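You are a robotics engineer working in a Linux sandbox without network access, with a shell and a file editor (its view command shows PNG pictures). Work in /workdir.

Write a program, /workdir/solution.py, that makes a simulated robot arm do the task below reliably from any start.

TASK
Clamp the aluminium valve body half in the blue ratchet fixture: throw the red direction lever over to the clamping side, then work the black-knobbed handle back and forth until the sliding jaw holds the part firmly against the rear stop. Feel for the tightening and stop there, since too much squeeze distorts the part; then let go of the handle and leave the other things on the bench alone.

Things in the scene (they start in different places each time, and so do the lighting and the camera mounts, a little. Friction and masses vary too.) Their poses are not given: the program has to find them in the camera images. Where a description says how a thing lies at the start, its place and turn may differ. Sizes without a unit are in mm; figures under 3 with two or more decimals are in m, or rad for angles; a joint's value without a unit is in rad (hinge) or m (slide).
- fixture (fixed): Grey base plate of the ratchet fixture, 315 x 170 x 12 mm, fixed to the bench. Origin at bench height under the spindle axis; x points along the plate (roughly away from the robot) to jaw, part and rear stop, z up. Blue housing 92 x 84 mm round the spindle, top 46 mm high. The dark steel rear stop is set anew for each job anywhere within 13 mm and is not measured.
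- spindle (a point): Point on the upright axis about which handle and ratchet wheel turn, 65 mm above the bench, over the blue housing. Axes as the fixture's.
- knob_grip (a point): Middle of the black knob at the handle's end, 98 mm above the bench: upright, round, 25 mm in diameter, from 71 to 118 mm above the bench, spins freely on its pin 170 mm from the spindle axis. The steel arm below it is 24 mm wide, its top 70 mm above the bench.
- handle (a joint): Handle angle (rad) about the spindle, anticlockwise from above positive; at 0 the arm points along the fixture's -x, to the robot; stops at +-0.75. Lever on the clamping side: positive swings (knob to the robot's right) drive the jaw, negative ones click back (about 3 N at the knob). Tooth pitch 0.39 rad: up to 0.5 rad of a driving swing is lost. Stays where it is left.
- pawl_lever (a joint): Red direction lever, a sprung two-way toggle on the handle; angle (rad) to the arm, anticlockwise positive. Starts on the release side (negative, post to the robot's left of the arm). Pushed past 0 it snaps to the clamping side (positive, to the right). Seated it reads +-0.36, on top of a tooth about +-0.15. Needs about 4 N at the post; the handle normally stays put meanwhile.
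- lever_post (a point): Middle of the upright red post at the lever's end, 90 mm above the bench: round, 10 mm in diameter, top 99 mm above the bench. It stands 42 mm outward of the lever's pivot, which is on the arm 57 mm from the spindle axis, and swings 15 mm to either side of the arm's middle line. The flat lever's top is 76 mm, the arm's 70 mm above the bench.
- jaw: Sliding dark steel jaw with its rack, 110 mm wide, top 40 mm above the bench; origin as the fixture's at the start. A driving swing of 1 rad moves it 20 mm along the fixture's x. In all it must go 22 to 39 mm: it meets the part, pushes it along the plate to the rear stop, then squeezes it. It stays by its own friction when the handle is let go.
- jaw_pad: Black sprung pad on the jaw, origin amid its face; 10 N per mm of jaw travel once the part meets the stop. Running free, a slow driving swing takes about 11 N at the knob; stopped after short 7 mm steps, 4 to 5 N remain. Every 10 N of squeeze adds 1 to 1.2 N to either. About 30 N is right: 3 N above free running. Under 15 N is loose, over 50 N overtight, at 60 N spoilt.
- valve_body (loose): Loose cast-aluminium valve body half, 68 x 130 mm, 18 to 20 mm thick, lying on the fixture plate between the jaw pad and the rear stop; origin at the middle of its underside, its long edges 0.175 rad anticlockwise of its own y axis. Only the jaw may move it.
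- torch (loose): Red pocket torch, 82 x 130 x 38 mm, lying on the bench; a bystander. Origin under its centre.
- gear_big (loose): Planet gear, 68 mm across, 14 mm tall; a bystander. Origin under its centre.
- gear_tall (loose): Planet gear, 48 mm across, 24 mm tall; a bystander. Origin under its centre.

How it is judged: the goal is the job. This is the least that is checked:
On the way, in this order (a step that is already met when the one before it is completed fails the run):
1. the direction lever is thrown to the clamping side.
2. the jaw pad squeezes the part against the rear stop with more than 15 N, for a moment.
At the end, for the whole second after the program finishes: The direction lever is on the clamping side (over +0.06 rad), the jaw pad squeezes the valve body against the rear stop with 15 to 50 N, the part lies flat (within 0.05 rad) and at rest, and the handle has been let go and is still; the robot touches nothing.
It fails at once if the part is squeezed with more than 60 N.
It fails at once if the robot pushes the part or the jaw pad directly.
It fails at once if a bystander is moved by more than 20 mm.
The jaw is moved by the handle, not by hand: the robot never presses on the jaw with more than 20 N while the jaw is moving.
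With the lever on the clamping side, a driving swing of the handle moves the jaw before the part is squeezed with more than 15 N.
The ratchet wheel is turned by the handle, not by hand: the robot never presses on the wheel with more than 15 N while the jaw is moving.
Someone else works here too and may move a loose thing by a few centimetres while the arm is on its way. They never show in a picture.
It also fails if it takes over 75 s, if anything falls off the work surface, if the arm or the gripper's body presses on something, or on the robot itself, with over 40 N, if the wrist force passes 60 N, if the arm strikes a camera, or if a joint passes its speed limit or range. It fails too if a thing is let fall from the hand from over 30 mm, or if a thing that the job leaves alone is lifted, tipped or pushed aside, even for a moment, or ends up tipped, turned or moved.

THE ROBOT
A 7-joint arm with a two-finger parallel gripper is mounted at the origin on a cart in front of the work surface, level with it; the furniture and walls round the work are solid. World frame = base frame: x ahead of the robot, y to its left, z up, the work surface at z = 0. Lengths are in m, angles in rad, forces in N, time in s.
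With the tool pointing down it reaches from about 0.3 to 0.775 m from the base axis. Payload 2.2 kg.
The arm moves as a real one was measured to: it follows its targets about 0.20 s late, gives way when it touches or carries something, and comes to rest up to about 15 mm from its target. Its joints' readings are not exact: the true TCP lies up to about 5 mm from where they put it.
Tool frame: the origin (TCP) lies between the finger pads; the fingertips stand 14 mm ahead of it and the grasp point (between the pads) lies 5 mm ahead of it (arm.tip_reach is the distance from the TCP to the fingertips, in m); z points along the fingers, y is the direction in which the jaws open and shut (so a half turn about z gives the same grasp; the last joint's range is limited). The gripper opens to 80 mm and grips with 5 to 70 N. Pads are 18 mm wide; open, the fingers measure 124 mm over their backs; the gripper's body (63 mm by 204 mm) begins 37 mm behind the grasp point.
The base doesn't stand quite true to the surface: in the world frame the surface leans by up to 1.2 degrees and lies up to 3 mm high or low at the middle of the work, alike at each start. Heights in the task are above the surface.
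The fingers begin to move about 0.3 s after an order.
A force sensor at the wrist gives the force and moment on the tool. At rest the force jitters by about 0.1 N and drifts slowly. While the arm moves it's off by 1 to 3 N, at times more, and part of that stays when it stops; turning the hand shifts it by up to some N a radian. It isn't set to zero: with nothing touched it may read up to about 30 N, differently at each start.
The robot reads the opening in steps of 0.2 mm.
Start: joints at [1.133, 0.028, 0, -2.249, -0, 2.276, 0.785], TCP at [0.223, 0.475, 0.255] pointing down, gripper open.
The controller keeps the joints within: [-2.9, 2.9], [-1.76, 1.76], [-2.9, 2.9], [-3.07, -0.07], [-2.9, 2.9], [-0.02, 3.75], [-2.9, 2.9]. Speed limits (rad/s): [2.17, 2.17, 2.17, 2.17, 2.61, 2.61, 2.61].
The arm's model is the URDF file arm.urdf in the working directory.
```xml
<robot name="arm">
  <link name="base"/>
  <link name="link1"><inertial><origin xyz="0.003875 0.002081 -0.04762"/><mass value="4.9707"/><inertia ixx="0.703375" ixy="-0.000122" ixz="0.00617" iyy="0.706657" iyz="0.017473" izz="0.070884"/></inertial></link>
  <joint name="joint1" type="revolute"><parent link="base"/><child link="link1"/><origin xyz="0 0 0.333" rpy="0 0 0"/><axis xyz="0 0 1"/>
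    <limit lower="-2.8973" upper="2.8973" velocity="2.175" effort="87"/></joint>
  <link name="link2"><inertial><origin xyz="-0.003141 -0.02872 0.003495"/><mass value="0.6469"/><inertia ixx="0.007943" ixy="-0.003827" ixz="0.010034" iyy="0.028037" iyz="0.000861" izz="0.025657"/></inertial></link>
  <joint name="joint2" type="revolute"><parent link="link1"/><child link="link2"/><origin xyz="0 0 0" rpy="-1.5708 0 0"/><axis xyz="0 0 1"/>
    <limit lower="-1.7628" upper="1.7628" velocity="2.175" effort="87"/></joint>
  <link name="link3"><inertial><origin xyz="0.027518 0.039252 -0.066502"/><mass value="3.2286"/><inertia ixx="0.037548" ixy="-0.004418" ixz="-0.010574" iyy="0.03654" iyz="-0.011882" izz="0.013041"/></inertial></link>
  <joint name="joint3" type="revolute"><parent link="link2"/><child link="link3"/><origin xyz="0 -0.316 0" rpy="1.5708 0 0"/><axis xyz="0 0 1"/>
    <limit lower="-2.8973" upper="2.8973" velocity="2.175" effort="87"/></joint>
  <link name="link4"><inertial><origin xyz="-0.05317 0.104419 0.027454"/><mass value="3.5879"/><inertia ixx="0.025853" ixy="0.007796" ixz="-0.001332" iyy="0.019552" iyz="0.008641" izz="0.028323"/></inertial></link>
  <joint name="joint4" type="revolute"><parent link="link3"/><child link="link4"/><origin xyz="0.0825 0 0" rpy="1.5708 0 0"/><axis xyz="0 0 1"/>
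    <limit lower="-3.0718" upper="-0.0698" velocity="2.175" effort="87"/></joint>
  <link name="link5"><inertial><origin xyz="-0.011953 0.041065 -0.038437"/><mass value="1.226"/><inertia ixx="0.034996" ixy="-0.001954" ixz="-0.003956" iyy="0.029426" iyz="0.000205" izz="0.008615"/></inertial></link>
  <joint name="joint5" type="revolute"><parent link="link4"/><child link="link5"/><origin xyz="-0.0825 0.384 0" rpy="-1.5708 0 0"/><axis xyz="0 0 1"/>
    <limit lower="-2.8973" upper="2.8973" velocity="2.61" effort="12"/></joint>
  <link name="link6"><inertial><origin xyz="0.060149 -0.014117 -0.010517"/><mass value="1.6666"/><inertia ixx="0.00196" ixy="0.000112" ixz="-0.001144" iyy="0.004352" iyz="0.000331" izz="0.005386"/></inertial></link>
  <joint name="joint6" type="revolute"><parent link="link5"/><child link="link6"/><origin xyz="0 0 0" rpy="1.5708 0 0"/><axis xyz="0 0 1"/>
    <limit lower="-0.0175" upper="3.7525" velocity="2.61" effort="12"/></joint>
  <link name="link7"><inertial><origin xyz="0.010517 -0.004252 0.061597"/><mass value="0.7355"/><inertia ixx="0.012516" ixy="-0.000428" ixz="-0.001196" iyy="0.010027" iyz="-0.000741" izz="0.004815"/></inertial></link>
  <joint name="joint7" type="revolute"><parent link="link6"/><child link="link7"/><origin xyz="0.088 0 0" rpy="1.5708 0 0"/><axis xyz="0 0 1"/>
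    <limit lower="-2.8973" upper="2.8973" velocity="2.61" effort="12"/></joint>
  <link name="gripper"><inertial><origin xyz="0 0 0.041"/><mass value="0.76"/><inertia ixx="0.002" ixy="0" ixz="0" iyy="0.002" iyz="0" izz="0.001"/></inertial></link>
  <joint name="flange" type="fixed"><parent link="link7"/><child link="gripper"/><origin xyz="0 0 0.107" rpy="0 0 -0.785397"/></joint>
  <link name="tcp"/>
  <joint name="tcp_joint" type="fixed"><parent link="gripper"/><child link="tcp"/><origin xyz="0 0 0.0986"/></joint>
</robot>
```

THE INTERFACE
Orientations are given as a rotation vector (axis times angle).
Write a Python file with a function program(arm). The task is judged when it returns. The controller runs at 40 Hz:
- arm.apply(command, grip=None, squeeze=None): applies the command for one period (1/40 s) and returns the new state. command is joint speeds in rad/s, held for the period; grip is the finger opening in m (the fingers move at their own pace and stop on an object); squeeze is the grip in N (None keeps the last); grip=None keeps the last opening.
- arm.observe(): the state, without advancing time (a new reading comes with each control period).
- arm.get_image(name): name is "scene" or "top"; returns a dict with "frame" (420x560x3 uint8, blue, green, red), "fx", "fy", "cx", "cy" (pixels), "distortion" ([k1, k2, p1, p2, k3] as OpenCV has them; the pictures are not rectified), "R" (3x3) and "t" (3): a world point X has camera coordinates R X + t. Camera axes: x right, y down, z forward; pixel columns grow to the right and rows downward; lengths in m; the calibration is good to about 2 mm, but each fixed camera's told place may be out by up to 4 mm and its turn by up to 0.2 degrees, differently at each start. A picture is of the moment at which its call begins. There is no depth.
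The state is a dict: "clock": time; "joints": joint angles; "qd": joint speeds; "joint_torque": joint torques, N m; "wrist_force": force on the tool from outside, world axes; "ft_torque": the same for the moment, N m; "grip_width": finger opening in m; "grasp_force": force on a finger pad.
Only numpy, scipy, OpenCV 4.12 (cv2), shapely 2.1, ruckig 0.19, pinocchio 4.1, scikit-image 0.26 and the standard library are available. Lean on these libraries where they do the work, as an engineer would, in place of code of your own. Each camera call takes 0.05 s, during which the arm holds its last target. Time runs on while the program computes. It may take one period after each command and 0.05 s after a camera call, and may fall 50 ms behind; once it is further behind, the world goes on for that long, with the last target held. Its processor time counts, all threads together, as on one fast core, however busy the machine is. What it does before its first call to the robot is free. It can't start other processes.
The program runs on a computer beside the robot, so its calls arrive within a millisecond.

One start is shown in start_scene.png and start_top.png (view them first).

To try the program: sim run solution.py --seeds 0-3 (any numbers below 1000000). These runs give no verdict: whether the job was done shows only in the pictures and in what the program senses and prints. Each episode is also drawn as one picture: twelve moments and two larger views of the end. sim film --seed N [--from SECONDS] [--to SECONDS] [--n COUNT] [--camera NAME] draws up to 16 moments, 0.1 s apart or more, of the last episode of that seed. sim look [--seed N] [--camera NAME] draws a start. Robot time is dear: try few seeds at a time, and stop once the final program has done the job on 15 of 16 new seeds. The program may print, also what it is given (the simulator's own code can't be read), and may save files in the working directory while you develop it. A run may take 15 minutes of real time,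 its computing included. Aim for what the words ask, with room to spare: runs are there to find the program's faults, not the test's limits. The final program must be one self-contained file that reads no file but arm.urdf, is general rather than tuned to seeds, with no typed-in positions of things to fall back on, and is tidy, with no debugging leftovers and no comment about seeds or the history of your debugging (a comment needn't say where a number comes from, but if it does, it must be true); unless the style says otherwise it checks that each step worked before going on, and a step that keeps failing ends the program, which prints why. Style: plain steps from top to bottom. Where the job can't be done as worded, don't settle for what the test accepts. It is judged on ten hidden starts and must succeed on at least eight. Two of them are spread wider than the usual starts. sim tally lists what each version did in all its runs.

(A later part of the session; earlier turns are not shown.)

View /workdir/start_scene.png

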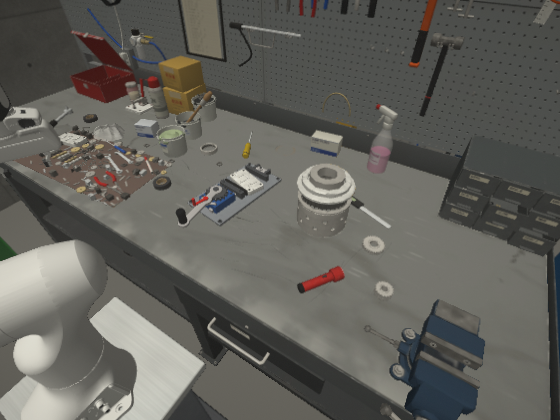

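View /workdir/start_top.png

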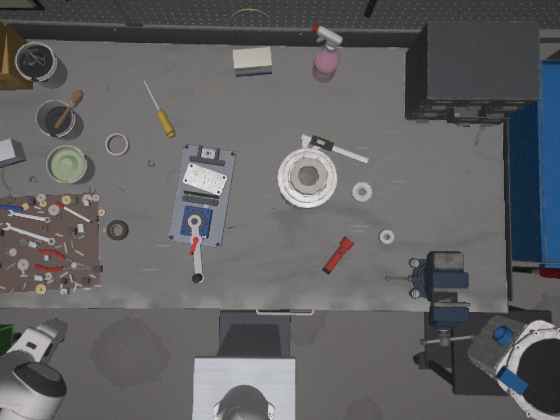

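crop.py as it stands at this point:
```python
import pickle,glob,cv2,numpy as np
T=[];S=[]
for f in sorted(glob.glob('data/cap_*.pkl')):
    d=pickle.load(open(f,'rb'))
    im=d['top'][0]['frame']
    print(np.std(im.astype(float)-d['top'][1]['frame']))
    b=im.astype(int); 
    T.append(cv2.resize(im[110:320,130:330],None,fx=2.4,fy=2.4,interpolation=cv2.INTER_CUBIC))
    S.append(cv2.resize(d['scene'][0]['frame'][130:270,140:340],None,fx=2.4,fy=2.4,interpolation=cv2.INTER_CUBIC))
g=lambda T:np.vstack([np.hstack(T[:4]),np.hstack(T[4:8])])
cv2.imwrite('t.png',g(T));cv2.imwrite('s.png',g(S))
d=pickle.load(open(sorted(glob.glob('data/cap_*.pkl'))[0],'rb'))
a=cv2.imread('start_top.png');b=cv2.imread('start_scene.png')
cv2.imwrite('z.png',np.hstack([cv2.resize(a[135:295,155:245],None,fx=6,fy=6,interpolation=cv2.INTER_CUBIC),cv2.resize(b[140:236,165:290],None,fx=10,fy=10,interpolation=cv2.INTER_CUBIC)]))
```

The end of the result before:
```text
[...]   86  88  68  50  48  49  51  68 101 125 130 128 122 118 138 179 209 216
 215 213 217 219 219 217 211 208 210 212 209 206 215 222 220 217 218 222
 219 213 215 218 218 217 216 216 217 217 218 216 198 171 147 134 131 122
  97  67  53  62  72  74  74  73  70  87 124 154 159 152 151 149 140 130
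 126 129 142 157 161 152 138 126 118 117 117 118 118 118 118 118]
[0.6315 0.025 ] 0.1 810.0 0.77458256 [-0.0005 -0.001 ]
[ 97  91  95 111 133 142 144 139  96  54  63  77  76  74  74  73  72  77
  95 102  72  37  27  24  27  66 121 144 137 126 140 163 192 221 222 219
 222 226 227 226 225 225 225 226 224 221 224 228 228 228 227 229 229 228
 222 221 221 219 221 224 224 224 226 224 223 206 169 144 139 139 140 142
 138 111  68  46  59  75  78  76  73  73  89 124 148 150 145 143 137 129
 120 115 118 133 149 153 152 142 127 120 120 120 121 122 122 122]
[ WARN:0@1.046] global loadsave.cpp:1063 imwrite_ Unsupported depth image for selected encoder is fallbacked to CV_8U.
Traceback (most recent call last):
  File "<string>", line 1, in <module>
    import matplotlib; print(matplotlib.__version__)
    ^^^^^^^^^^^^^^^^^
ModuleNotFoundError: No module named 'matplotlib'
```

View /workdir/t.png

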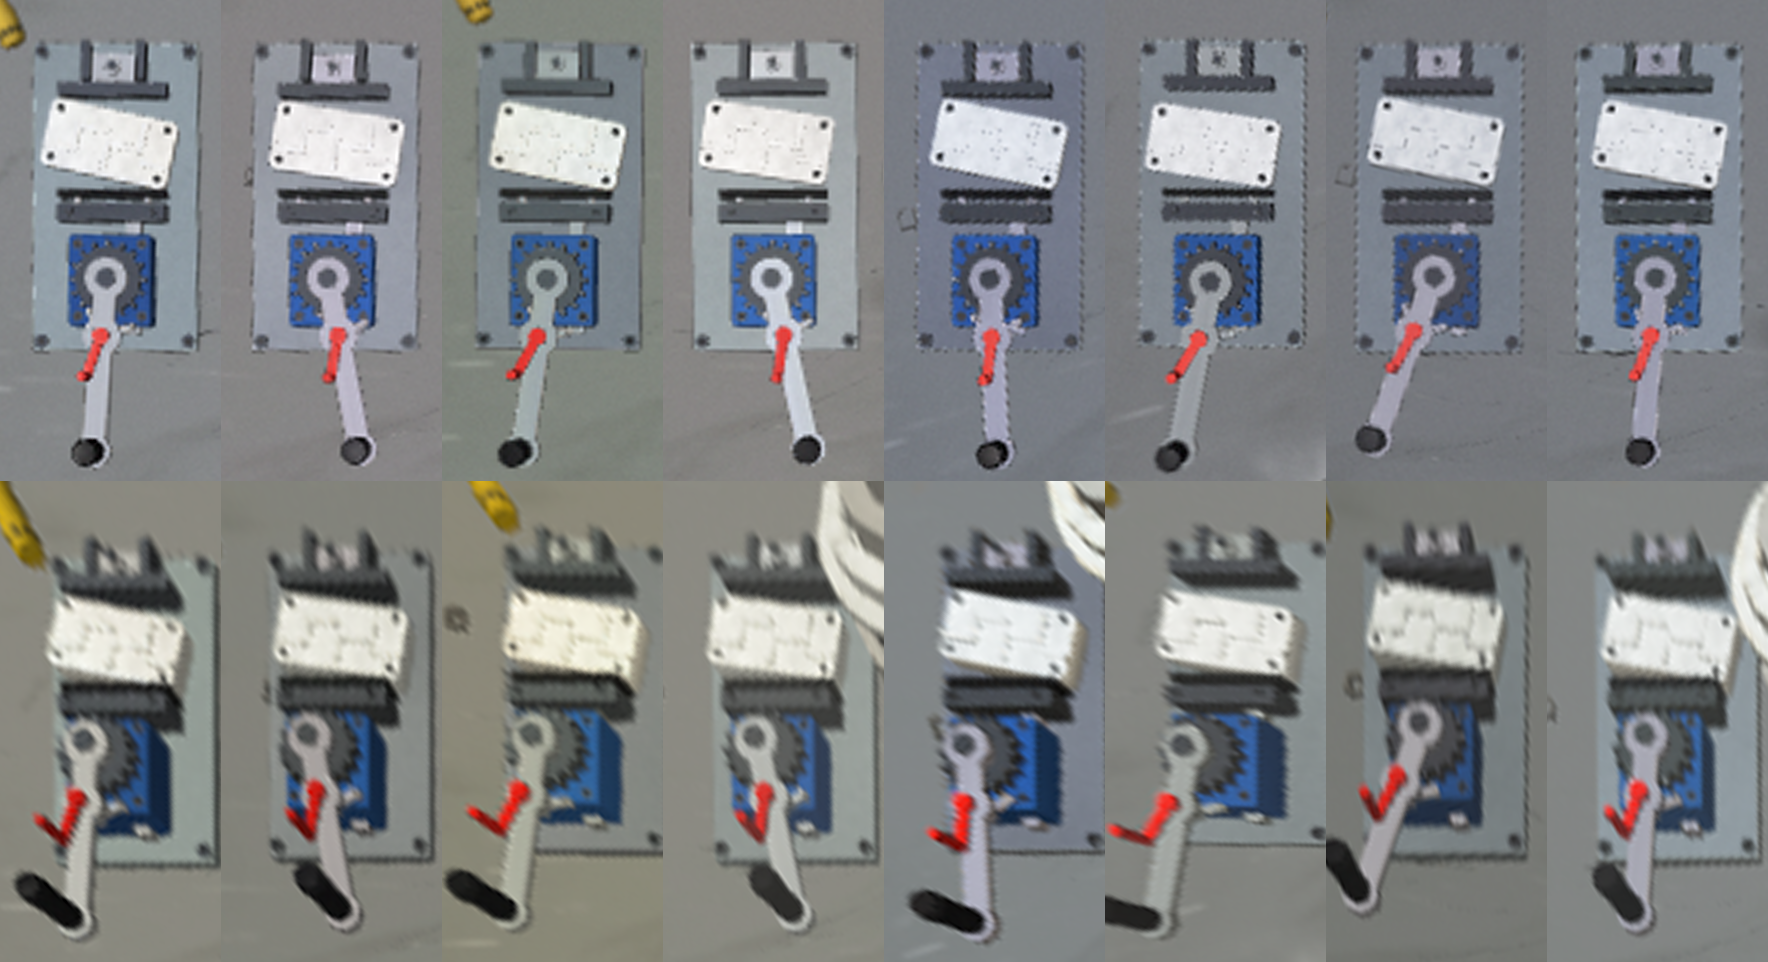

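```bash
cd /workdir; cat > exp1.py <<'E'
import cv2, numpy as np, pinocchio as pin, pickle, time
from scipy import ndimage
cv2.setNumThreads(1)
DT=1/40
def unit(a): return np.array([np.cos(a), np.sin(a)])
def grid(a,b,st=0.001): return np.arange(a,b+st/2,st)
class Picture:
    def __init__(s, shots):
        c=shots[0]
        s.frame=np.mean([x['frame'] for x in shots],axis=0,dtype=np.float32)
        s.R,s.t=np.array(c['R']),np.array(c['t']); s.k=c['distortion']
        s.f=np.array([c['fx'],c['fy']]); s.c=np.array([c['cx'],c['cy']])
    def plan(s,origin,yaw,xs,ys,z):
        xy=origin+xs[:,None,None]*unit(yaw)+ys[None,:,None]*unit(yaw+np.pi/2)
        X=xy@s.R[:,:2].T+s.R[:,2]*z+s.t
        n=X[...,:2]/X[...,2:]
        r2=(n*n).sum(-1,keepdims=True)
        uv=(n*(1+s.k[0]*r2)*s.f+s.c).astype(np.float32)
        return cv2.remap(s.frame,uv,None,cv2.INTER_CUBIC)
def find(p):
    xs,ys=grid(.3,.8,.002),grid(-.3,.5,.002)
    m=p.plan(np.zeros(2),0,xs,ys,.046)
    blue=((m[...,0]-m[...,2])>0.35*m[...,0])&(m[...,0]>50)
    r=np.hypot(*np.meshgrid(grid(-.08,.08,.002),grid(-.08,.08,.002)))
    k=np.where((r>.032)&(r<.056),1.,np.where((r<.028)|(r>.068),-1.,0)).astype(np.float32)
    sc=cv2.filter2D(blue.astype(np.float32),-1,k)
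    i,j=np.unravel_index(sc.argmax(),sc.shape); c=np.array([xs[i],ys[j]])
    g=grid(-.045,.045,.0005)
    m=p.plan(c,0,g,g,.070)[...,2].copy()
    h=grid(-.028,.028,.0005); r=np.hypot(*np.meshgrid(h,h))
    t=((r>.009)&(r<.019)).astype(np.float32)
    s2=cv2.matchTemplate(m,cv2.GaussianBlur(t,(0,0),3),cv2.TM_CCOEFF_NORMED)
    i,j=np.unravel_index(s2.argmax(),s2.shape); c2=c+g[[i,j]]-h[0]
    yaws=grid(-.9,.9,.01)
    v=[np.sum(np.diff(p.plan(c2,y,grid(.05,.1),grid(-.05,.05,.004),.04)[...,1].mean(1))**2) for y in yaws]
    return c2,yaws[np.argmax(v)]
def knob(p,c,yaw):
    g=grid(-.009,.009,.003)
    A=grid(-.8,.8,.01)
    a=A[np.argmin([p.plan(c-.17*unit(yaw+a),0,g,g,.095).mean() for a in A])]
    k=c-.17*unit(yaw+a); g=grid(-.022,.022)
    m=p.plan(k,0,g,g,.095).mean(2)
    i,j=ndimage.center_of_mass(m<0.6*np.median(np.r_[m[0],m[-1],m[:,0],m[:,-1]]))
    k=k+g[0]+np.array([i,j])*.001
    d=c-k
    return np.arctan2(d[1],d[0])-yaw,np.linalg.norm(d)
def lever(p,c,ang):
    xs,ys=grid(.0,.055),grid(-.03,.03)
    m=p.plan(c-.057*unit(ang),ang+np.pi,xs,ys,.078)
    red=(m[...,2]-m[...,:2].max(2))>0.35*m[...,2]
    red[xs<.012]=0
    i,j=ndimage.center_of_mass(red)
    return np.arctan2(ys[0]+j*.001,i*.001),red.sum()
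class Robot:
    def __init__(s,arm):
        s.m=pin.buildModelFromUrdf('arm.urdf');s.d=s.m.createData();s.fid=s.m.getFrameId('tcp')
        s.arm=arm;s.s=arm.observe();s.q=np.array(s.s['joints']);s.log=[];s.tag='';s.pics=[]
        T=s.fk(s.q);s.goal=np.r_[T.translation,np.arctan2(T.rotation[1,0],T.rotation[0,0])]
    def fk(s,q):
        pin.framesForwardKinematics(s.m,s.d,q);return s.d.oMf[s.fid].copy()
    def pos(s): return s.fk(np.array(s.s['joints'])).translation
    def step(s,goal,**kw):
        s.goal=np.array(goal);c,n=unit(goal[3]);R=np.array([[c,n,0],[n,-c,0],[0,0,-1]])
        q=s.q.copy()
        for _ in range(2):
            T=s.fk(q);e=np.r_[goal[:3]-T.translation,pin.log3(R@T.rotation.T)]
            J=pin.computeFrameJacobian(s.m,s.d,q,s.fid,pin.LOCAL_WORLD_ALIGNED)
            q[[0,1,3,4,5,6]]+=np.linalg.solve(J[:,[0,1,3,4,5,6]],e)
        v=(q-s.q)/DT;v/=max(1,abs(v).max()/1.6);s.q+=v*DT
        s.s=s.arm.apply(v,**kw)
        s.log.append(dict(s.s,goal=s.goal,pos=s.pos(),tag=s.tag,R=s.fk(np.array(s.s['joints'])).rotation,qc=s.q.copy()))
    def move(s,g,T,**kw):
        a=s.goal.copy();n=int(T/DT)
        for i in range(1,n+1):
            u=i/n;s.step(a+(g-a)*u**3*(10-15*u+6*u*u),**kw)
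    def wait(s,T,**kw):
        for i in range(int(T/DT)):s.step(s.goal,**kw)
    def reach(s,g,T,n=3,**kw):
        s.move(g+s.off,T,**kw);s.wait(.4)
        for i in range(n):
            e=g[:3]-s.pos();print(s.tag,'err',(e*1e3).round(1))
            if np.linalg.norm(e)<.001:break
            s.off[:3]+=e;s.move(g+s.off,.2);s.wait(.35)
    def snap(s):
        x=[s.arm.get_image('top')];s.pics.append((s.s['clock'],s.tag,x,[s.arm.get_image('scene')]));return Picture(x)
def program(arm):
    r=Robot(arm);r.off=np.zeros(4)
    try: run(arm,r)
    finally: pickle.dump(dict(log=r.log,pics=r.pics,info=r.info),open('data/e1_%d.pkl'%(r.info[0][0]*1e4),'wb'))
def run(arm,r):
    p=r.snap();c,yaw=find(p);a,rad=knob(p,c,yaw);print(c,yaw,a,rad,lever(p,c,yaw+a));r.info=(c,yaw,a)
    ang=yaw+a;t=-unit(ang+np.pi/2);o=-unit(ang)
    P=lambda rad,tan,z:np.r_[c+rad*o+tan*t,z,ang]
    r.tag='above';r.reach(P(.097,-.042,.15),2.5,grip=0.)
    r.tag='down';r.reach(P(.097,-.042,.098),1.)
    r.tag='push';r.move(P(.097,.004,.098)+r.off,2.5);r.wait(.5)
    r.tag='back';r.move(P(.097,-.02,.098)+r.off,.6);r.move(P(.097,-.02,.17)+r.off,.8)
    r.tag='knob';r.reach(P(.17,0,.17),1.,grip=.07)
    p=r.snap();print(lever(p,c,ang))
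    r.reach(np.r_[P(.17,0,.103)[:3],yaw],1.2)
    r.tag='zero';r.wait(.5);f0=np.array(r.s['wrist_force']);p0=r.pos()
    r.tag='grip';r.wait(1.5,grip=0,squeeze=40);print('grip',r.s['grip_width'],r.s['wrist_force']-f0,r.pos()-p0)
    r.snap()
    K=lambda a:np.r_[c-.17*unit(yaw+a),.103,yaw]+r.off
    def arc(a0,a1,T):
        n=int(T/DT)
        for i in range(1,n+1):
            u=i/n;r.step(K(a0+(a1-a0)*u*u*(3-2*u)))
    r.tag='ret';arc(a,-.62,2.5);r.wait(.6);r.snap();a=-.62
    for k in range(30):
        r.tag='step';arc(a,a+.041,.25);a+=.041;r.wait(.55)
        if k%3==2:r.snap()
    r.tag='ret';arc(a,-.62,3.);r.wait(.6);r.snap()
    r.tag='open';r.wait(1.,grip=.07);r.move(r.goal+[0,0,.08,0],1);r.wait(.5);r.snap()
E
sim run exp1.py --seeds 0-1; ls pics data
```

```text
seed 0: ran (52.85 s)
  peaks (forces smoothed over 0.04 s; joint_speed as a share of its limit): {'wrist_N': 16.98, 'joint_speed': 0.41}
  printed:
    [0.6095 0.016 ] 0.020000000000000795 0.2091878144772282 0.17104216065072106 (np.float64(-0.3547475972369037), np.int64(361))
    above err [ 6.2 -0.2 -0.2]
    above err [ 0.1 -0.6 -0.6]
    down err [-0.3 -0.5 -0.3]
    knob err [-10.4  -2.3   4.7]
    knob err [-1.7 -1.   1.1]
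    knob err [ 0.6 -0.2 -0.3]
    (np.float64(0.375718969030923), np.int64(347))
    knob err [ 9.   1.2 -5.5]
    knob err [ 3.4  1.5 -2. ]
    knob err [-0.3  1.7  0.3]
    grip 0.024426 [-0.96342118 -1.10044627  0.76996283] [ 6.67350283e-06 -3.91701286e-05  5.34339486e-06]
seed 1: ran (53.38 s)
  peaks (forces smoothed over 0.04 s; joint_speed as a share of its limit): {'wrist_N': 19.06, 'joint_speed': 0.25}
  printed:
    [0.578  0.1785] -0.01999999999999924 -0.15298966943819511 0.1701821285236918 (np.float64(-0.3460077833359625), np.int64(399))
    above err [ 6.2  4.1 -0.2]
    above err [-0.6  0.9 -0.4]
    above err [-0.8  0.6  0.5]
    down err [-0.1  0.3 -0. ]
    knob err [-9.  -4.5  5. ]
    knob err [-1.5 -0.7  1.1]
    knob err [ 0.6  0.4 -0.3]
    (np.float64(0.1785650010948885), np.int64(406))
    knob err [ 8.1  3.2 -5.7]
    knob err [ 3.6  0.9 -2. ]
    knob err [ 0.  -0.9  0.2]
    grip 0.024426 [ 0.19271464 -1.70239875  0.70901688] [ 2.19390422e-04 -4.44544107e-04 -1.87719948e-05]
seed 0 drawn, picture: /workdir/pics/film_10_0.png
seed 1 drawn, picture: /workdir/pics/film_10_1.png
2 run
data:
cap_1799217442664737514.pkl
cap_1799217442726974229.pkl
cap_1799217442738593657.pkl
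cap_1799217442749076384.pkl
cap_1799217448306844140.pkl
cap_1799217448325619953.pkl
cap_1799217448337100021.pkl
cap_1799217448386570217.pkl
e1_5780.pkl
e1_6095.pkl

pics:
film_10_0.png
film_10_1.png
```

View /workdir/pics/film_10_0.png

```bash
cd /workdir; cat > plot.py <<'E'
import cv2,numpy as np
COL=[(0,0,220),(0,150,0),(220,0,0),(0,0,0),(200,0,200),(0,170,200)]
def panel(t,ys,title,W=1900,H=260,marks=()):
    im=np.full((H,W,3),255,np.uint8);ys=np.array(ys);lo,hi=np.nanmin(ys),np.nanmax(ys)
    X=lambda x:(50+(x-t[0])/(t[-1]-t[0])*(W-60));Y=lambda y:H-15-(y-lo)/(hi-lo+1e-9)*(H-30)
    st=min([s*10.**e for e in range(-3,3) for s in(1,2,5) if (hi-lo)/(s*10.**e)<14])
    for y in np.arange(np.ceil(lo/st)*st,hi,st):
        cv2.line(im,(50,int(Y(y))),(W,int(Y(y))),(220,220,220));cv2.putText(im,'%g'%round(y,3),(2,int(Y(y))+4),0,.4,(0,0,0))
    for x in np.arange(np.ceil(t[0]),t[-1],2):cv2.putText(im,'%d'%x,(int(X(x)),H-2),0,.4,(0,0,0))
    for x,n in marks:cv2.line(im,(int(X(x)),0),(int(X(x)),H),(200,200,255));cv2.putText(im,n,(int(X(x)),24),0,.4,(0,0,0))
    for y,c in zip(ys,COL):cv2.polylines(im,[np.c_[X(t),Y(y)].astype(np.int32)],False,c,1,cv2.LINE_AA)
    cv2.putText(im,title,(60,12),0,.5,(0,0,0));return im
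E
cat > an1.py <<'E'
import pickle,glob,sys
from plot import *
from exp1 import *
P=[];I=[]
for f in sorted(glob.glob('data/e1_*')):
    d=pickle.load(open(f,'rb'));L=d['log'];c,yaw,a=d['info']
    g=lambda k:np.array([l[k] for l in L]);t=g('clock');tag=g('tag');F=g('wrist_force');pos=g('pos');goal=g('goal')
    F=F-F[tag=='zero'].mean(0)
    rel=c-pos[:,:2];ang=np.arctan2(rel[:,1],rel[:,0]);o=-unit(ang).T;tt=-unit(ang+np.pi/2).T
    mk=[(t[i],tag[i]) for i in range(1,len(t)) if tag[i]!=tag[i-1]]
    P.append(panel(t,[-(F[:,:2]*tt).sum(1),(F[:,:2]*o).sum(1),F[:,2]],'F tan rad z',marks=mk,H=330))
    e=(goal[:,:3]-pos)*1e3
    P.append(panel(t,np.clip([(e[:,:2]*tt).sum(1),(e[:,:2]*o).sum(1),e[:,2],(np.linalg.norm(rel,axis=1)-.17)*1e3],-25,25),'err',H=220))
    I.append(np.hstack([Picture(x[2]).plan(c,yaw,grid(-.1,.25)[::-1],grid(-.06,.06)[::-1],.04) for x in d['pics']]))
cv2.imwrite('p.png',np.vstack(P));cv2.imwrite('t.png',np.vstack(I).astype(np.uint8))
E
python an1.py
```

View /workdir/p.png

View /workdir/t.png

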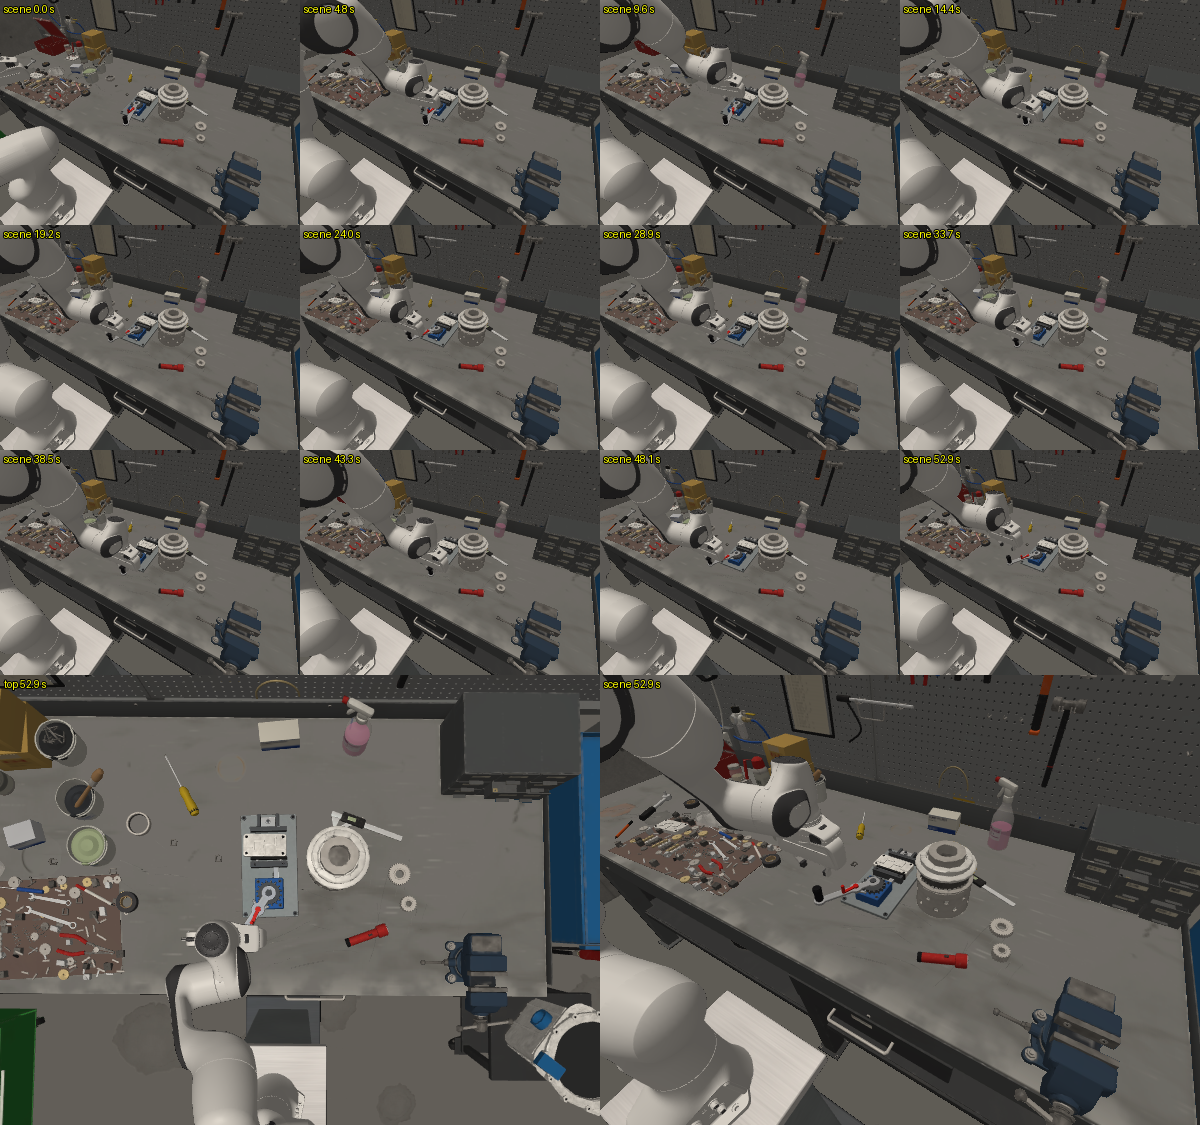

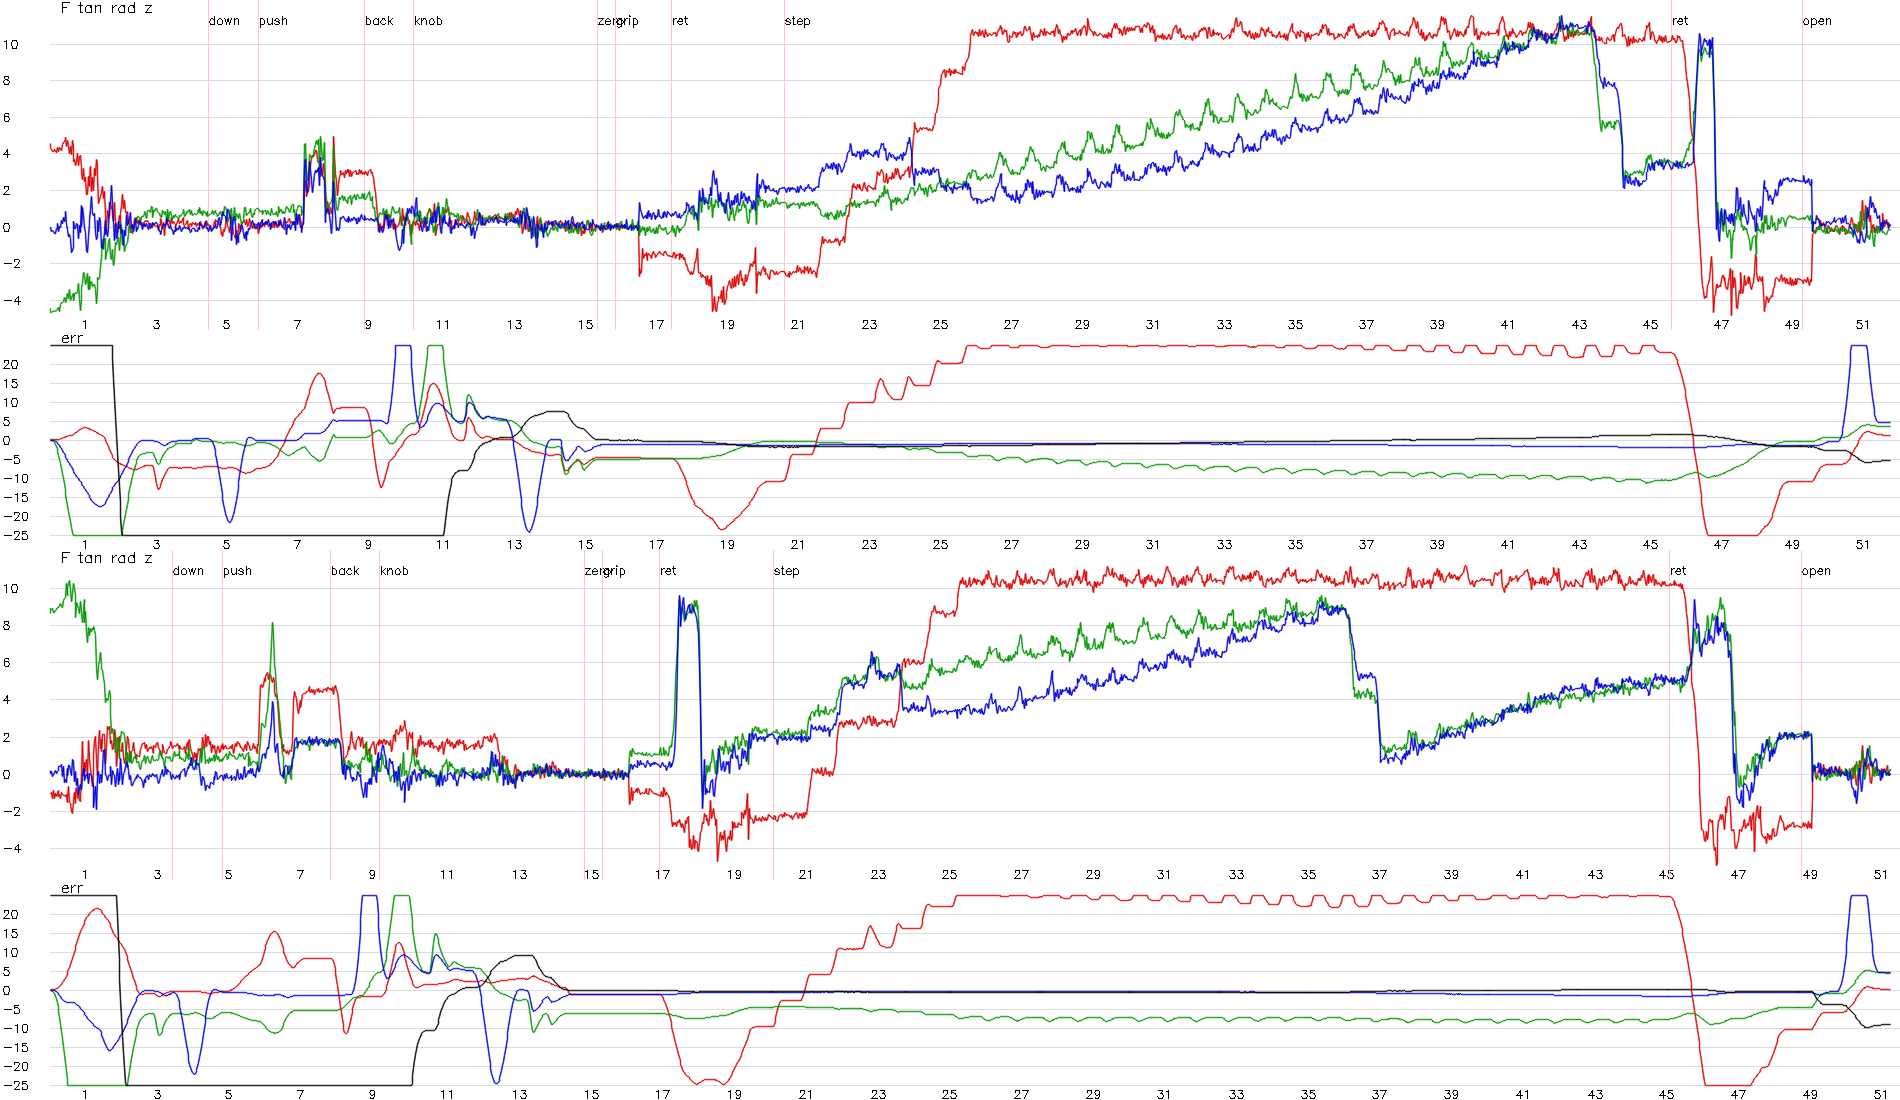

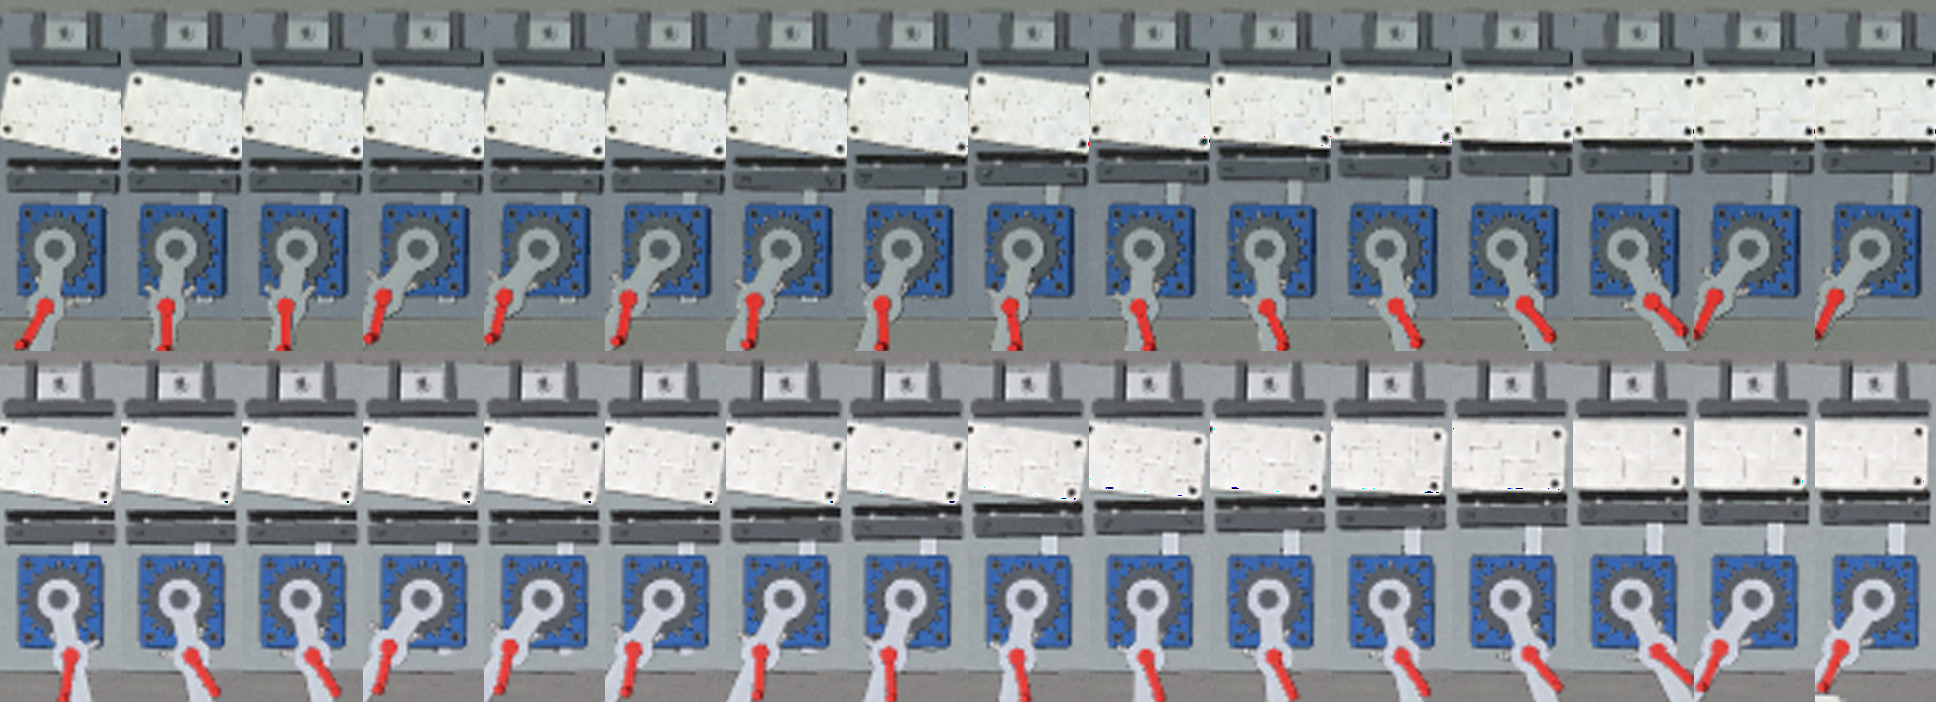

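```bash
cd /workdir; cat > solution.py <<'E'
"""Clamp the valve body in the ratchet fixture.

The top camera finds the fixture, the lever and the gap left between jaw and part.
The shut fingers push the lever over, the hand takes the knob and ratchets most of
the gap away, and a last slow swing stops when the wrist feels the squeeze.
"""
import cv2
import numpy as np
import pinocchio as pin
from scipy import ndimage

cv2.setNumThreads(1)

DT = 1 / 40

# The fixture (m, rad, N).
KNOB_RADIUS = 0.170         # spindle to knob
KNOB_WIDTH = 0.025
PIVOT_RADIUS = 0.057        # spindle to the lever's pivot
LEVER_LENGTH = 0.042
JAW_PER_RAD = 0.020
PAD_STIFFNESS = 10000.0
KNOB_PER_SQUEEZE = 0.11     # force added at the knob by each newton of squeeze
CLOSED_SPAN = 0.086         # pad's middle to the back of the stop's bar as the squeeze begins

# The way of working.
CLEAR_Z = 0.170             # TCP heights
POST_Z = 0.097
KNOB_Z = 0.101
SWING = 0.65                # handle angle used to either side, short of the stops
QUICK, SLOW = 0.35, 0.12    # handle speeds, rad/s
DRIVING_FORCE = 6.0         # more than this at the knob: the pawl has caught a tooth
FEEL_GAP = 0.007            # gap left for the slow swing, to feel the free running first
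SQUEEZE = 30.0
FORCE_LIMIT = 30.0


class Failed(Exception):
    """A step did not work."""


def unit(angle):
    return np.stack([np.cos(angle), np.sin(angle)], axis=-1)


def span(first, last, step=0.001):
    return np.arange(first, last + step / 2, step)


# ---------------------------------------------------------------- seeing

class Picture:
    """The mean of two frames of the top camera, read at places in the world."""

    def __init__(self, arm):
        shots = [arm.get_image("top") for _ in range(2)]
        self.camera = shots[0]
        self.frame = np.mean([s["frame"] for s in shots], axis=0, dtype=np.float32)

    def colours(self, xy, z):
        """Blue, green and red at an (n, m, 2) array of places, all at height z."""
        c = self.camera
        matrix = np.array([[c["fx"], 0, c["cx"]], [0, c["fy"], c["cy"]], [0, 0, 1]])
        points = np.dstack([xy, np.full(xy.shape[:2], z)]).reshape(-1, 3)
        pixels, _ = cv2.projectPoints(points, cv2.Rodrigues(np.asarray(c["R"]))[0],
                                      np.asarray(c["t"]), matrix, np.asarray(c["distortion"]))
        pixels = pixels.reshape(xy.shape).astype(np.float32)
        return cv2.remap(self.frame, pixels, None, cv2.INTER_LINEAR)

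    def plan(self, origin, yaw, xs, ys, z):
        """A view from straight above at height z: rows along xs, columns along ys."""
        along, across = unit(yaw), unit(yaw + np.pi / 2)
        return self.colours(origin + xs[:, None, None] * along + ys[:, None] * across, z)


def radii(half_width, step):
    return np.hypot(*np.meshgrid(*[span(-half_width, half_width, step)] * 2))


def find_fixture(picture):
    """The spindle's place and the fixture's turn."""
    # The housing shows as a blue ring round the ratchet wheel.
    xs, ys = span(0.30, 0.90, 0.003), span(-0.45, 0.55, 0.003)
    view = picture.plan(np.zeros(2), 0.0, xs, ys, 0.046)
    blue = (view[..., 2] < 0.65 * view[..., 0]) & (view[..., 0] > 40)
    r = radii(0.081, 0.003)
    ring = (r > 0.032) & (r < 0.056)
    kernel = (1.0 * ring - (r < 0.028) - (r > 0.068)) / ring.sum()
    score = cv2.filter2D(blue.astype(np.float32), -1, kernel)
    i, j = np.unravel_index(score.argmax(), score.shape)
    if score[i, j] < 0.25:
        raise Failed("the blue housing is not to be seen")
    housing = np.array([xs[i], ys[j]])

    # The handle's hub is a bright ring on the dark wheel.
    step = 0.0005
    offsets = span(-0.040, 0.040, step)
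    view = picture.plan(housing, 0.0, offsets, offsets, 0.070)[..., 2].copy()
    r = radii(0.028, step)
    hub = cv2.GaussianBlur(((r > 0.009) & (r < 0.019)).astype(np.float32), (0, 0), 3)
    _, match, _, (j, i) = cv2.minMaxLoc(cv2.matchTemplate(view, hub, cv2.TM_CCOEFF_NORMED))
    if match < 0.45:
        raise Failed("the handle's hub is not to be seen")
    spindle = housing + offsets[[i, j]] + 0.028

    # The edges of jaw and pad are sharpest when seen along the fixture's own axes.
    def sharpness(yaw):
        view = picture.plan(spindle, yaw, span(0.05, 0.10), span(-0.048, 0.048, 0.004), 0.040)
        return np.sum(np.diff(view[..., 1].mean(axis=1)) ** 2)

    yaws = span(-1.0, 1.0, 0.01)
    return spindle, yaws[ndimage.gaussian_filter1d([sharpness(y) for y in yaws], 2).argmax()]


def find_lever(picture, spindle, yaw):
    """The handle's angle and the lever's, from the red stripe that the lever makes."""
    handles, levers = span(-0.8, 0.8, 0.01), span(-0.5, 0.5, 0.02)
    step = 0.001
    offsets = span(-0.12, 0.12, step)
    view = picture.plan(spindle, 0.0, offsets, offsets, 0.076)
    red = np.clip((view[..., 2] - view[..., :2].max(axis=2)) / (view[..., 2] + 1), 0, 1)
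    red = cv2.GaussianBlur(red, (0, 0), 2)
    pivot = -PIVOT_RADIUS * unit(yaw + handles)[:, None]
    heading = yaw + handles[:, None] + levers

    def redness(across):
        points = [pivot - along * unit(heading) + across * unit(heading + np.pi / 2)
                  for along in span(0.0, LEVER_LENGTH - 0.006, 0.004)]
        cells = np.moveaxis((np.array(points) - offsets[0]) / step, -1, 0)
        return ndimage.map_coordinates(red, cells, order=1).mean(axis=0)

    score = redness(0.0) + (redness(-0.003) + redness(0.003)) / 2 - redness(-0.011) - redness(0.011)
    i, j = np.unravel_index(score.argmax(), score.shape)
    if score[i, j] < 0.5:
        raise Failed("the red lever is not to be seen")
    return handles[i], levers[j]


def find_gap(picture, spindle, yaw):
    """How far the jaw has yet to go before it squeezes the part."""
    def profile(xs, ys):
        view = picture.plan(spindle, yaw, xs, ys, 0.040)
        return view.mean(axis=(1, 2))

    # The pad is the darkest stripe across the plate.
    xs = span(0.075, 0.135, 0.00025)
    pad = xs[ndimage.gaussian_filter1d(profile(xs, span(-0.048, 0.048, 0.002)), 8).argmin()]
    # Beside its ribs, the stop's dark bar gives way to the lighter plate.
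    xs = span(0.188, 0.225, 0.00025)
    sides = np.r_[span(-0.050, -0.040), span(0.040, 0.050)]
    stop = xs[ndimage.gaussian_filter1d(profile(xs, sides), 6, order=1).argmax()]
    return stop - pad - CLOSED_SPAN
E
cat > an2.py <<'E'
import pickle,glob,time,numpy as np
from solution import *
class A:
    def __init__(s,x):s.x=x;s.i=0
    def get_image(s,n):s.i+=1;return s.x[s.i%len(s.x)]
if __name__=='__main__':
  for f in sorted(glob.glob('data/cap_*')):
    p=Picture(A(pickle.load(open(f,'rb'))['top']));t=time.time();c,y=find_fixture(p);t1=time.time();l=find_lever(p,c,y);t2=time.time()
    import exp1
    print(c.round(4),round(y,3),np.round(l,3),round(exp1.knob(exp1.Picture([p.camera]),c,y)[0],3),round(find_gap(p,c,y)*1e3,1),round(t1-t,2),round(t2-t1,2))
  for f in sorted(glob.glob('data/e1_*')):
    d=pickle.load(open(f,'rb'));L=d['log'];c,yaw,a=d['info']
    g=lambda k:np.array([l[k] for l in L]);t=g('clock');tag=g('tag');F=g('wrist_force');M=g('ft_torque');pos=g('pos')
    F=F-F[tag=='zero'].mean(0);M=M-M[tag=='zero'].mean(0);m=(tag=='step')|(tag=='ret')
    rel=c-pos[:,:2];ang=np.arctan2(rel[:,1],rel[:,0])-yaw
    print('Mz fit',np.linalg.lstsq(np.c_[F[m,1],-F[m,0],np.ones(m.sum())],M[m,2])[0])
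    print('tilt',g('R')[m][::200,:,2].round(3))
    for x in d['pics']:
        p=Picture(A(x[2]));i=np.searchsorted(t,x[0]);i=min(i,len(t)-1)
        print(x[1],round(ang[i],3),np.round(find_lever(p,c,yaw),2),round(find_gap(p,c,yaw)*1e3,1),F[i].round(1),M[i].round(2))
E
python an2.py
```

```text
[0.6125 0.1405] 0.02 [-0.06 -0.3 ] -0.076 26.3 0.12 0.06
[0.6095 0.08  ] 0.06 [ 0.19 -0.38] 0.173 25.5 0.09 0.06
[0.578  0.1785] -0.02 [-0.14 -0.38] -0.153 30.3 0.1 0.06
[0.6095 0.016 ] 0.02 [ 0.22 -0.38] 0.209 30.5 0.09 0.05
[0.6245 0.1025] -0.3 [ 0.04 -0.14] 0.035 27.5 0.09 0.05
[0.53  0.184] -0.28 [-0.18 -0.38] -0.188 31.5 0.09 0.05
[0.632 0.051] 0.28 [-0.34 -0.18] -0.356 31.8 0.09 0.05
[0.6315 0.025 ] 0.11 [-0.08 -0.28] -0.086 34.0 0.09 0.05
Mz fit [ 0.00216509 -0.00335961  0.00509464]
tilt [[-0.013 -0.006 -1.   ]
 [-0.002 -0.001 -1.   ]
 [ 0.006  0.005 -1.   ]
 [-0.006 -0.    -1.   ]
 [-0.02  -0.006 -1.   ]
 [-0.025 -0.005 -1.   ]
 [-0.004  0.    -1.   ]]
 -0.676 [-0.14 -0.38] 30.3 [ 6.4  0.7 -0.1] [-0.08 -0.01  0.04]
knob -0.15 [-0.14  0.16] 30.3 [-0.4  0.6  0.4] [ 0.01 -0.    0.01]
grip -0.157 [-0.17  0.18] 30.3 [ 0.1 -1.6  0.8] [-0.36  0.02 -0.01]
ret -0.598 [-0.6   0.36] 30.3 [-2.5 -1.2  2.1] [-0.51  0.66 -0.  ]
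step -0.597 [-0.6   0.36] 30.3 [0.2 2.6 4.1] [0.36 0.07 0.  ]
step -0.534 [-0.54  0.36] 30.3 [2.4 8.4 2.2] [ 1.5  -0.29  0.02]
step -0.435 [-0.44  0.36] 28.3 [ 1.7 11.1  1.9] [ 2.04 -0.13  0.04]
step -0.31 [-0.32  0.36] 26.0 [-0.7 11.8  2.6] [2.22 0.37 0.03]
step -0.184 [-0.2   0.38] 23.5 [-3.6 11.2  4.1] [2.31 0.87 0.04]
step -0.054 [-0.07  0.38] 21.0 [-6.3 10.9  5.4] [2.32 1.38 0.  ]
step 0.078 [0.06 0.38] 18.5 [-8.5 10.1  6.9] [ 2.17  1.86 -0.02]
step 0.21 [0.19 0.38] 15.8 [-11.1   8.6   8.9] [ 1.85  2.37 -0.01]
step 0.344 [0.33 0.36] 13.2 [-13.3   6.8  10.9] [ 1.39  2.82 -0.01]
step 0.465 [0.45 0.36] 11.2 [-7.7  7.5  3.6] [ 1.56  1.59 -0.03]
ret -0.598 [-0.6   0.16] 11.2 [-2.  -2.   2.5] [-0.72  0.57  0.01]
open -0.67 [-0.61  0.18] 11.2 [ 0.2 -0.   0.1] [-0.03  0.01  0.  ]
Mz fit [-0.0058964   0.00011066  0.00779188]
tilt [[-0.012  0.001 -1.   ]
 [-0.001  0.    -1.   ]
 [-0.01   0.001 -1.   ]
 [-0.023  0.    -1.   ]
 [-0.021  0.003 -1.   ]
 [-0.014  0.004 -1.   ]
 [-0.001  0.    -1.   ]]
 -0.891 [ 0.22 -0.38] 30.5 [-6.4  6.   0.2] [0.23 0.11 0.01]
knob 0.207 [0.21 0.38] 30.5 [-0.4  1.3  0. ] [ 0.03 -0.03 -0.  ]
grip 0.22 [0.21 0.38] 30.5 [-0.8 -1.3  0.6] [-0.34  0.17  0.03]
ret -0.587 [-0.58  0.36] 30.5 [-2.9 -0.8  2.1] [-0.16  0.77  0.01]
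step -0.585 [-0.58  0.36] 30.5 [-2.9  4.7  4.8] [ 1.11  0.71 -0.02]
step -0.525 [-0.53  0.38] 30.5 [-0.7 10.2  3.4] [ 2.28  0.19 -0.03]
step -0.414 [-0.42  0.4 ] 28.3 [-2.  12.2  4.1] [ 2.65  0.45 -0.05]
step -0.282 [-0.29  0.4 ] 25.8 [-4.1 12.   5.1] [ 2.63  0.86 -0.06]
step -0.15 [-0.16  0.4 ] 23.3 [-6.4 11.4  6.5] [ 2.51  1.34 -0.08]
step -0.017 [-0.03  0.4 ] 20.5 [-8.6 10.3  8.1] [ 2.26  1.81 -0.06]
step 0.106 [0.1  0.36] 18.3 [-2.6 10.   0.9] [ 2.11  0.5  -0.07]
step 0.228 [0.21 0.4 ] 16.0 [-5.2  9.5  3. ] [ 1.93  1.11 -0.04]
step 0.352 [0.34 0.38] 13.2 [-7.6  8.3  4.6] [ 1.64  1.65 -0.02]
step 0.477 [0.47 0.36] 11.0 [-9.4  6.5  5.3] [ 1.28  1.98 -0.02]
ret -0.583 [-0.58  0.18] 11.0 [-3.3 -1.2  2. ] [-0.28  0.8   0.01]
open -0.646 [-0.58  0.18] 11.0 [-0.   0.3  0. ] [-0.02  0.02 -0.01]
```

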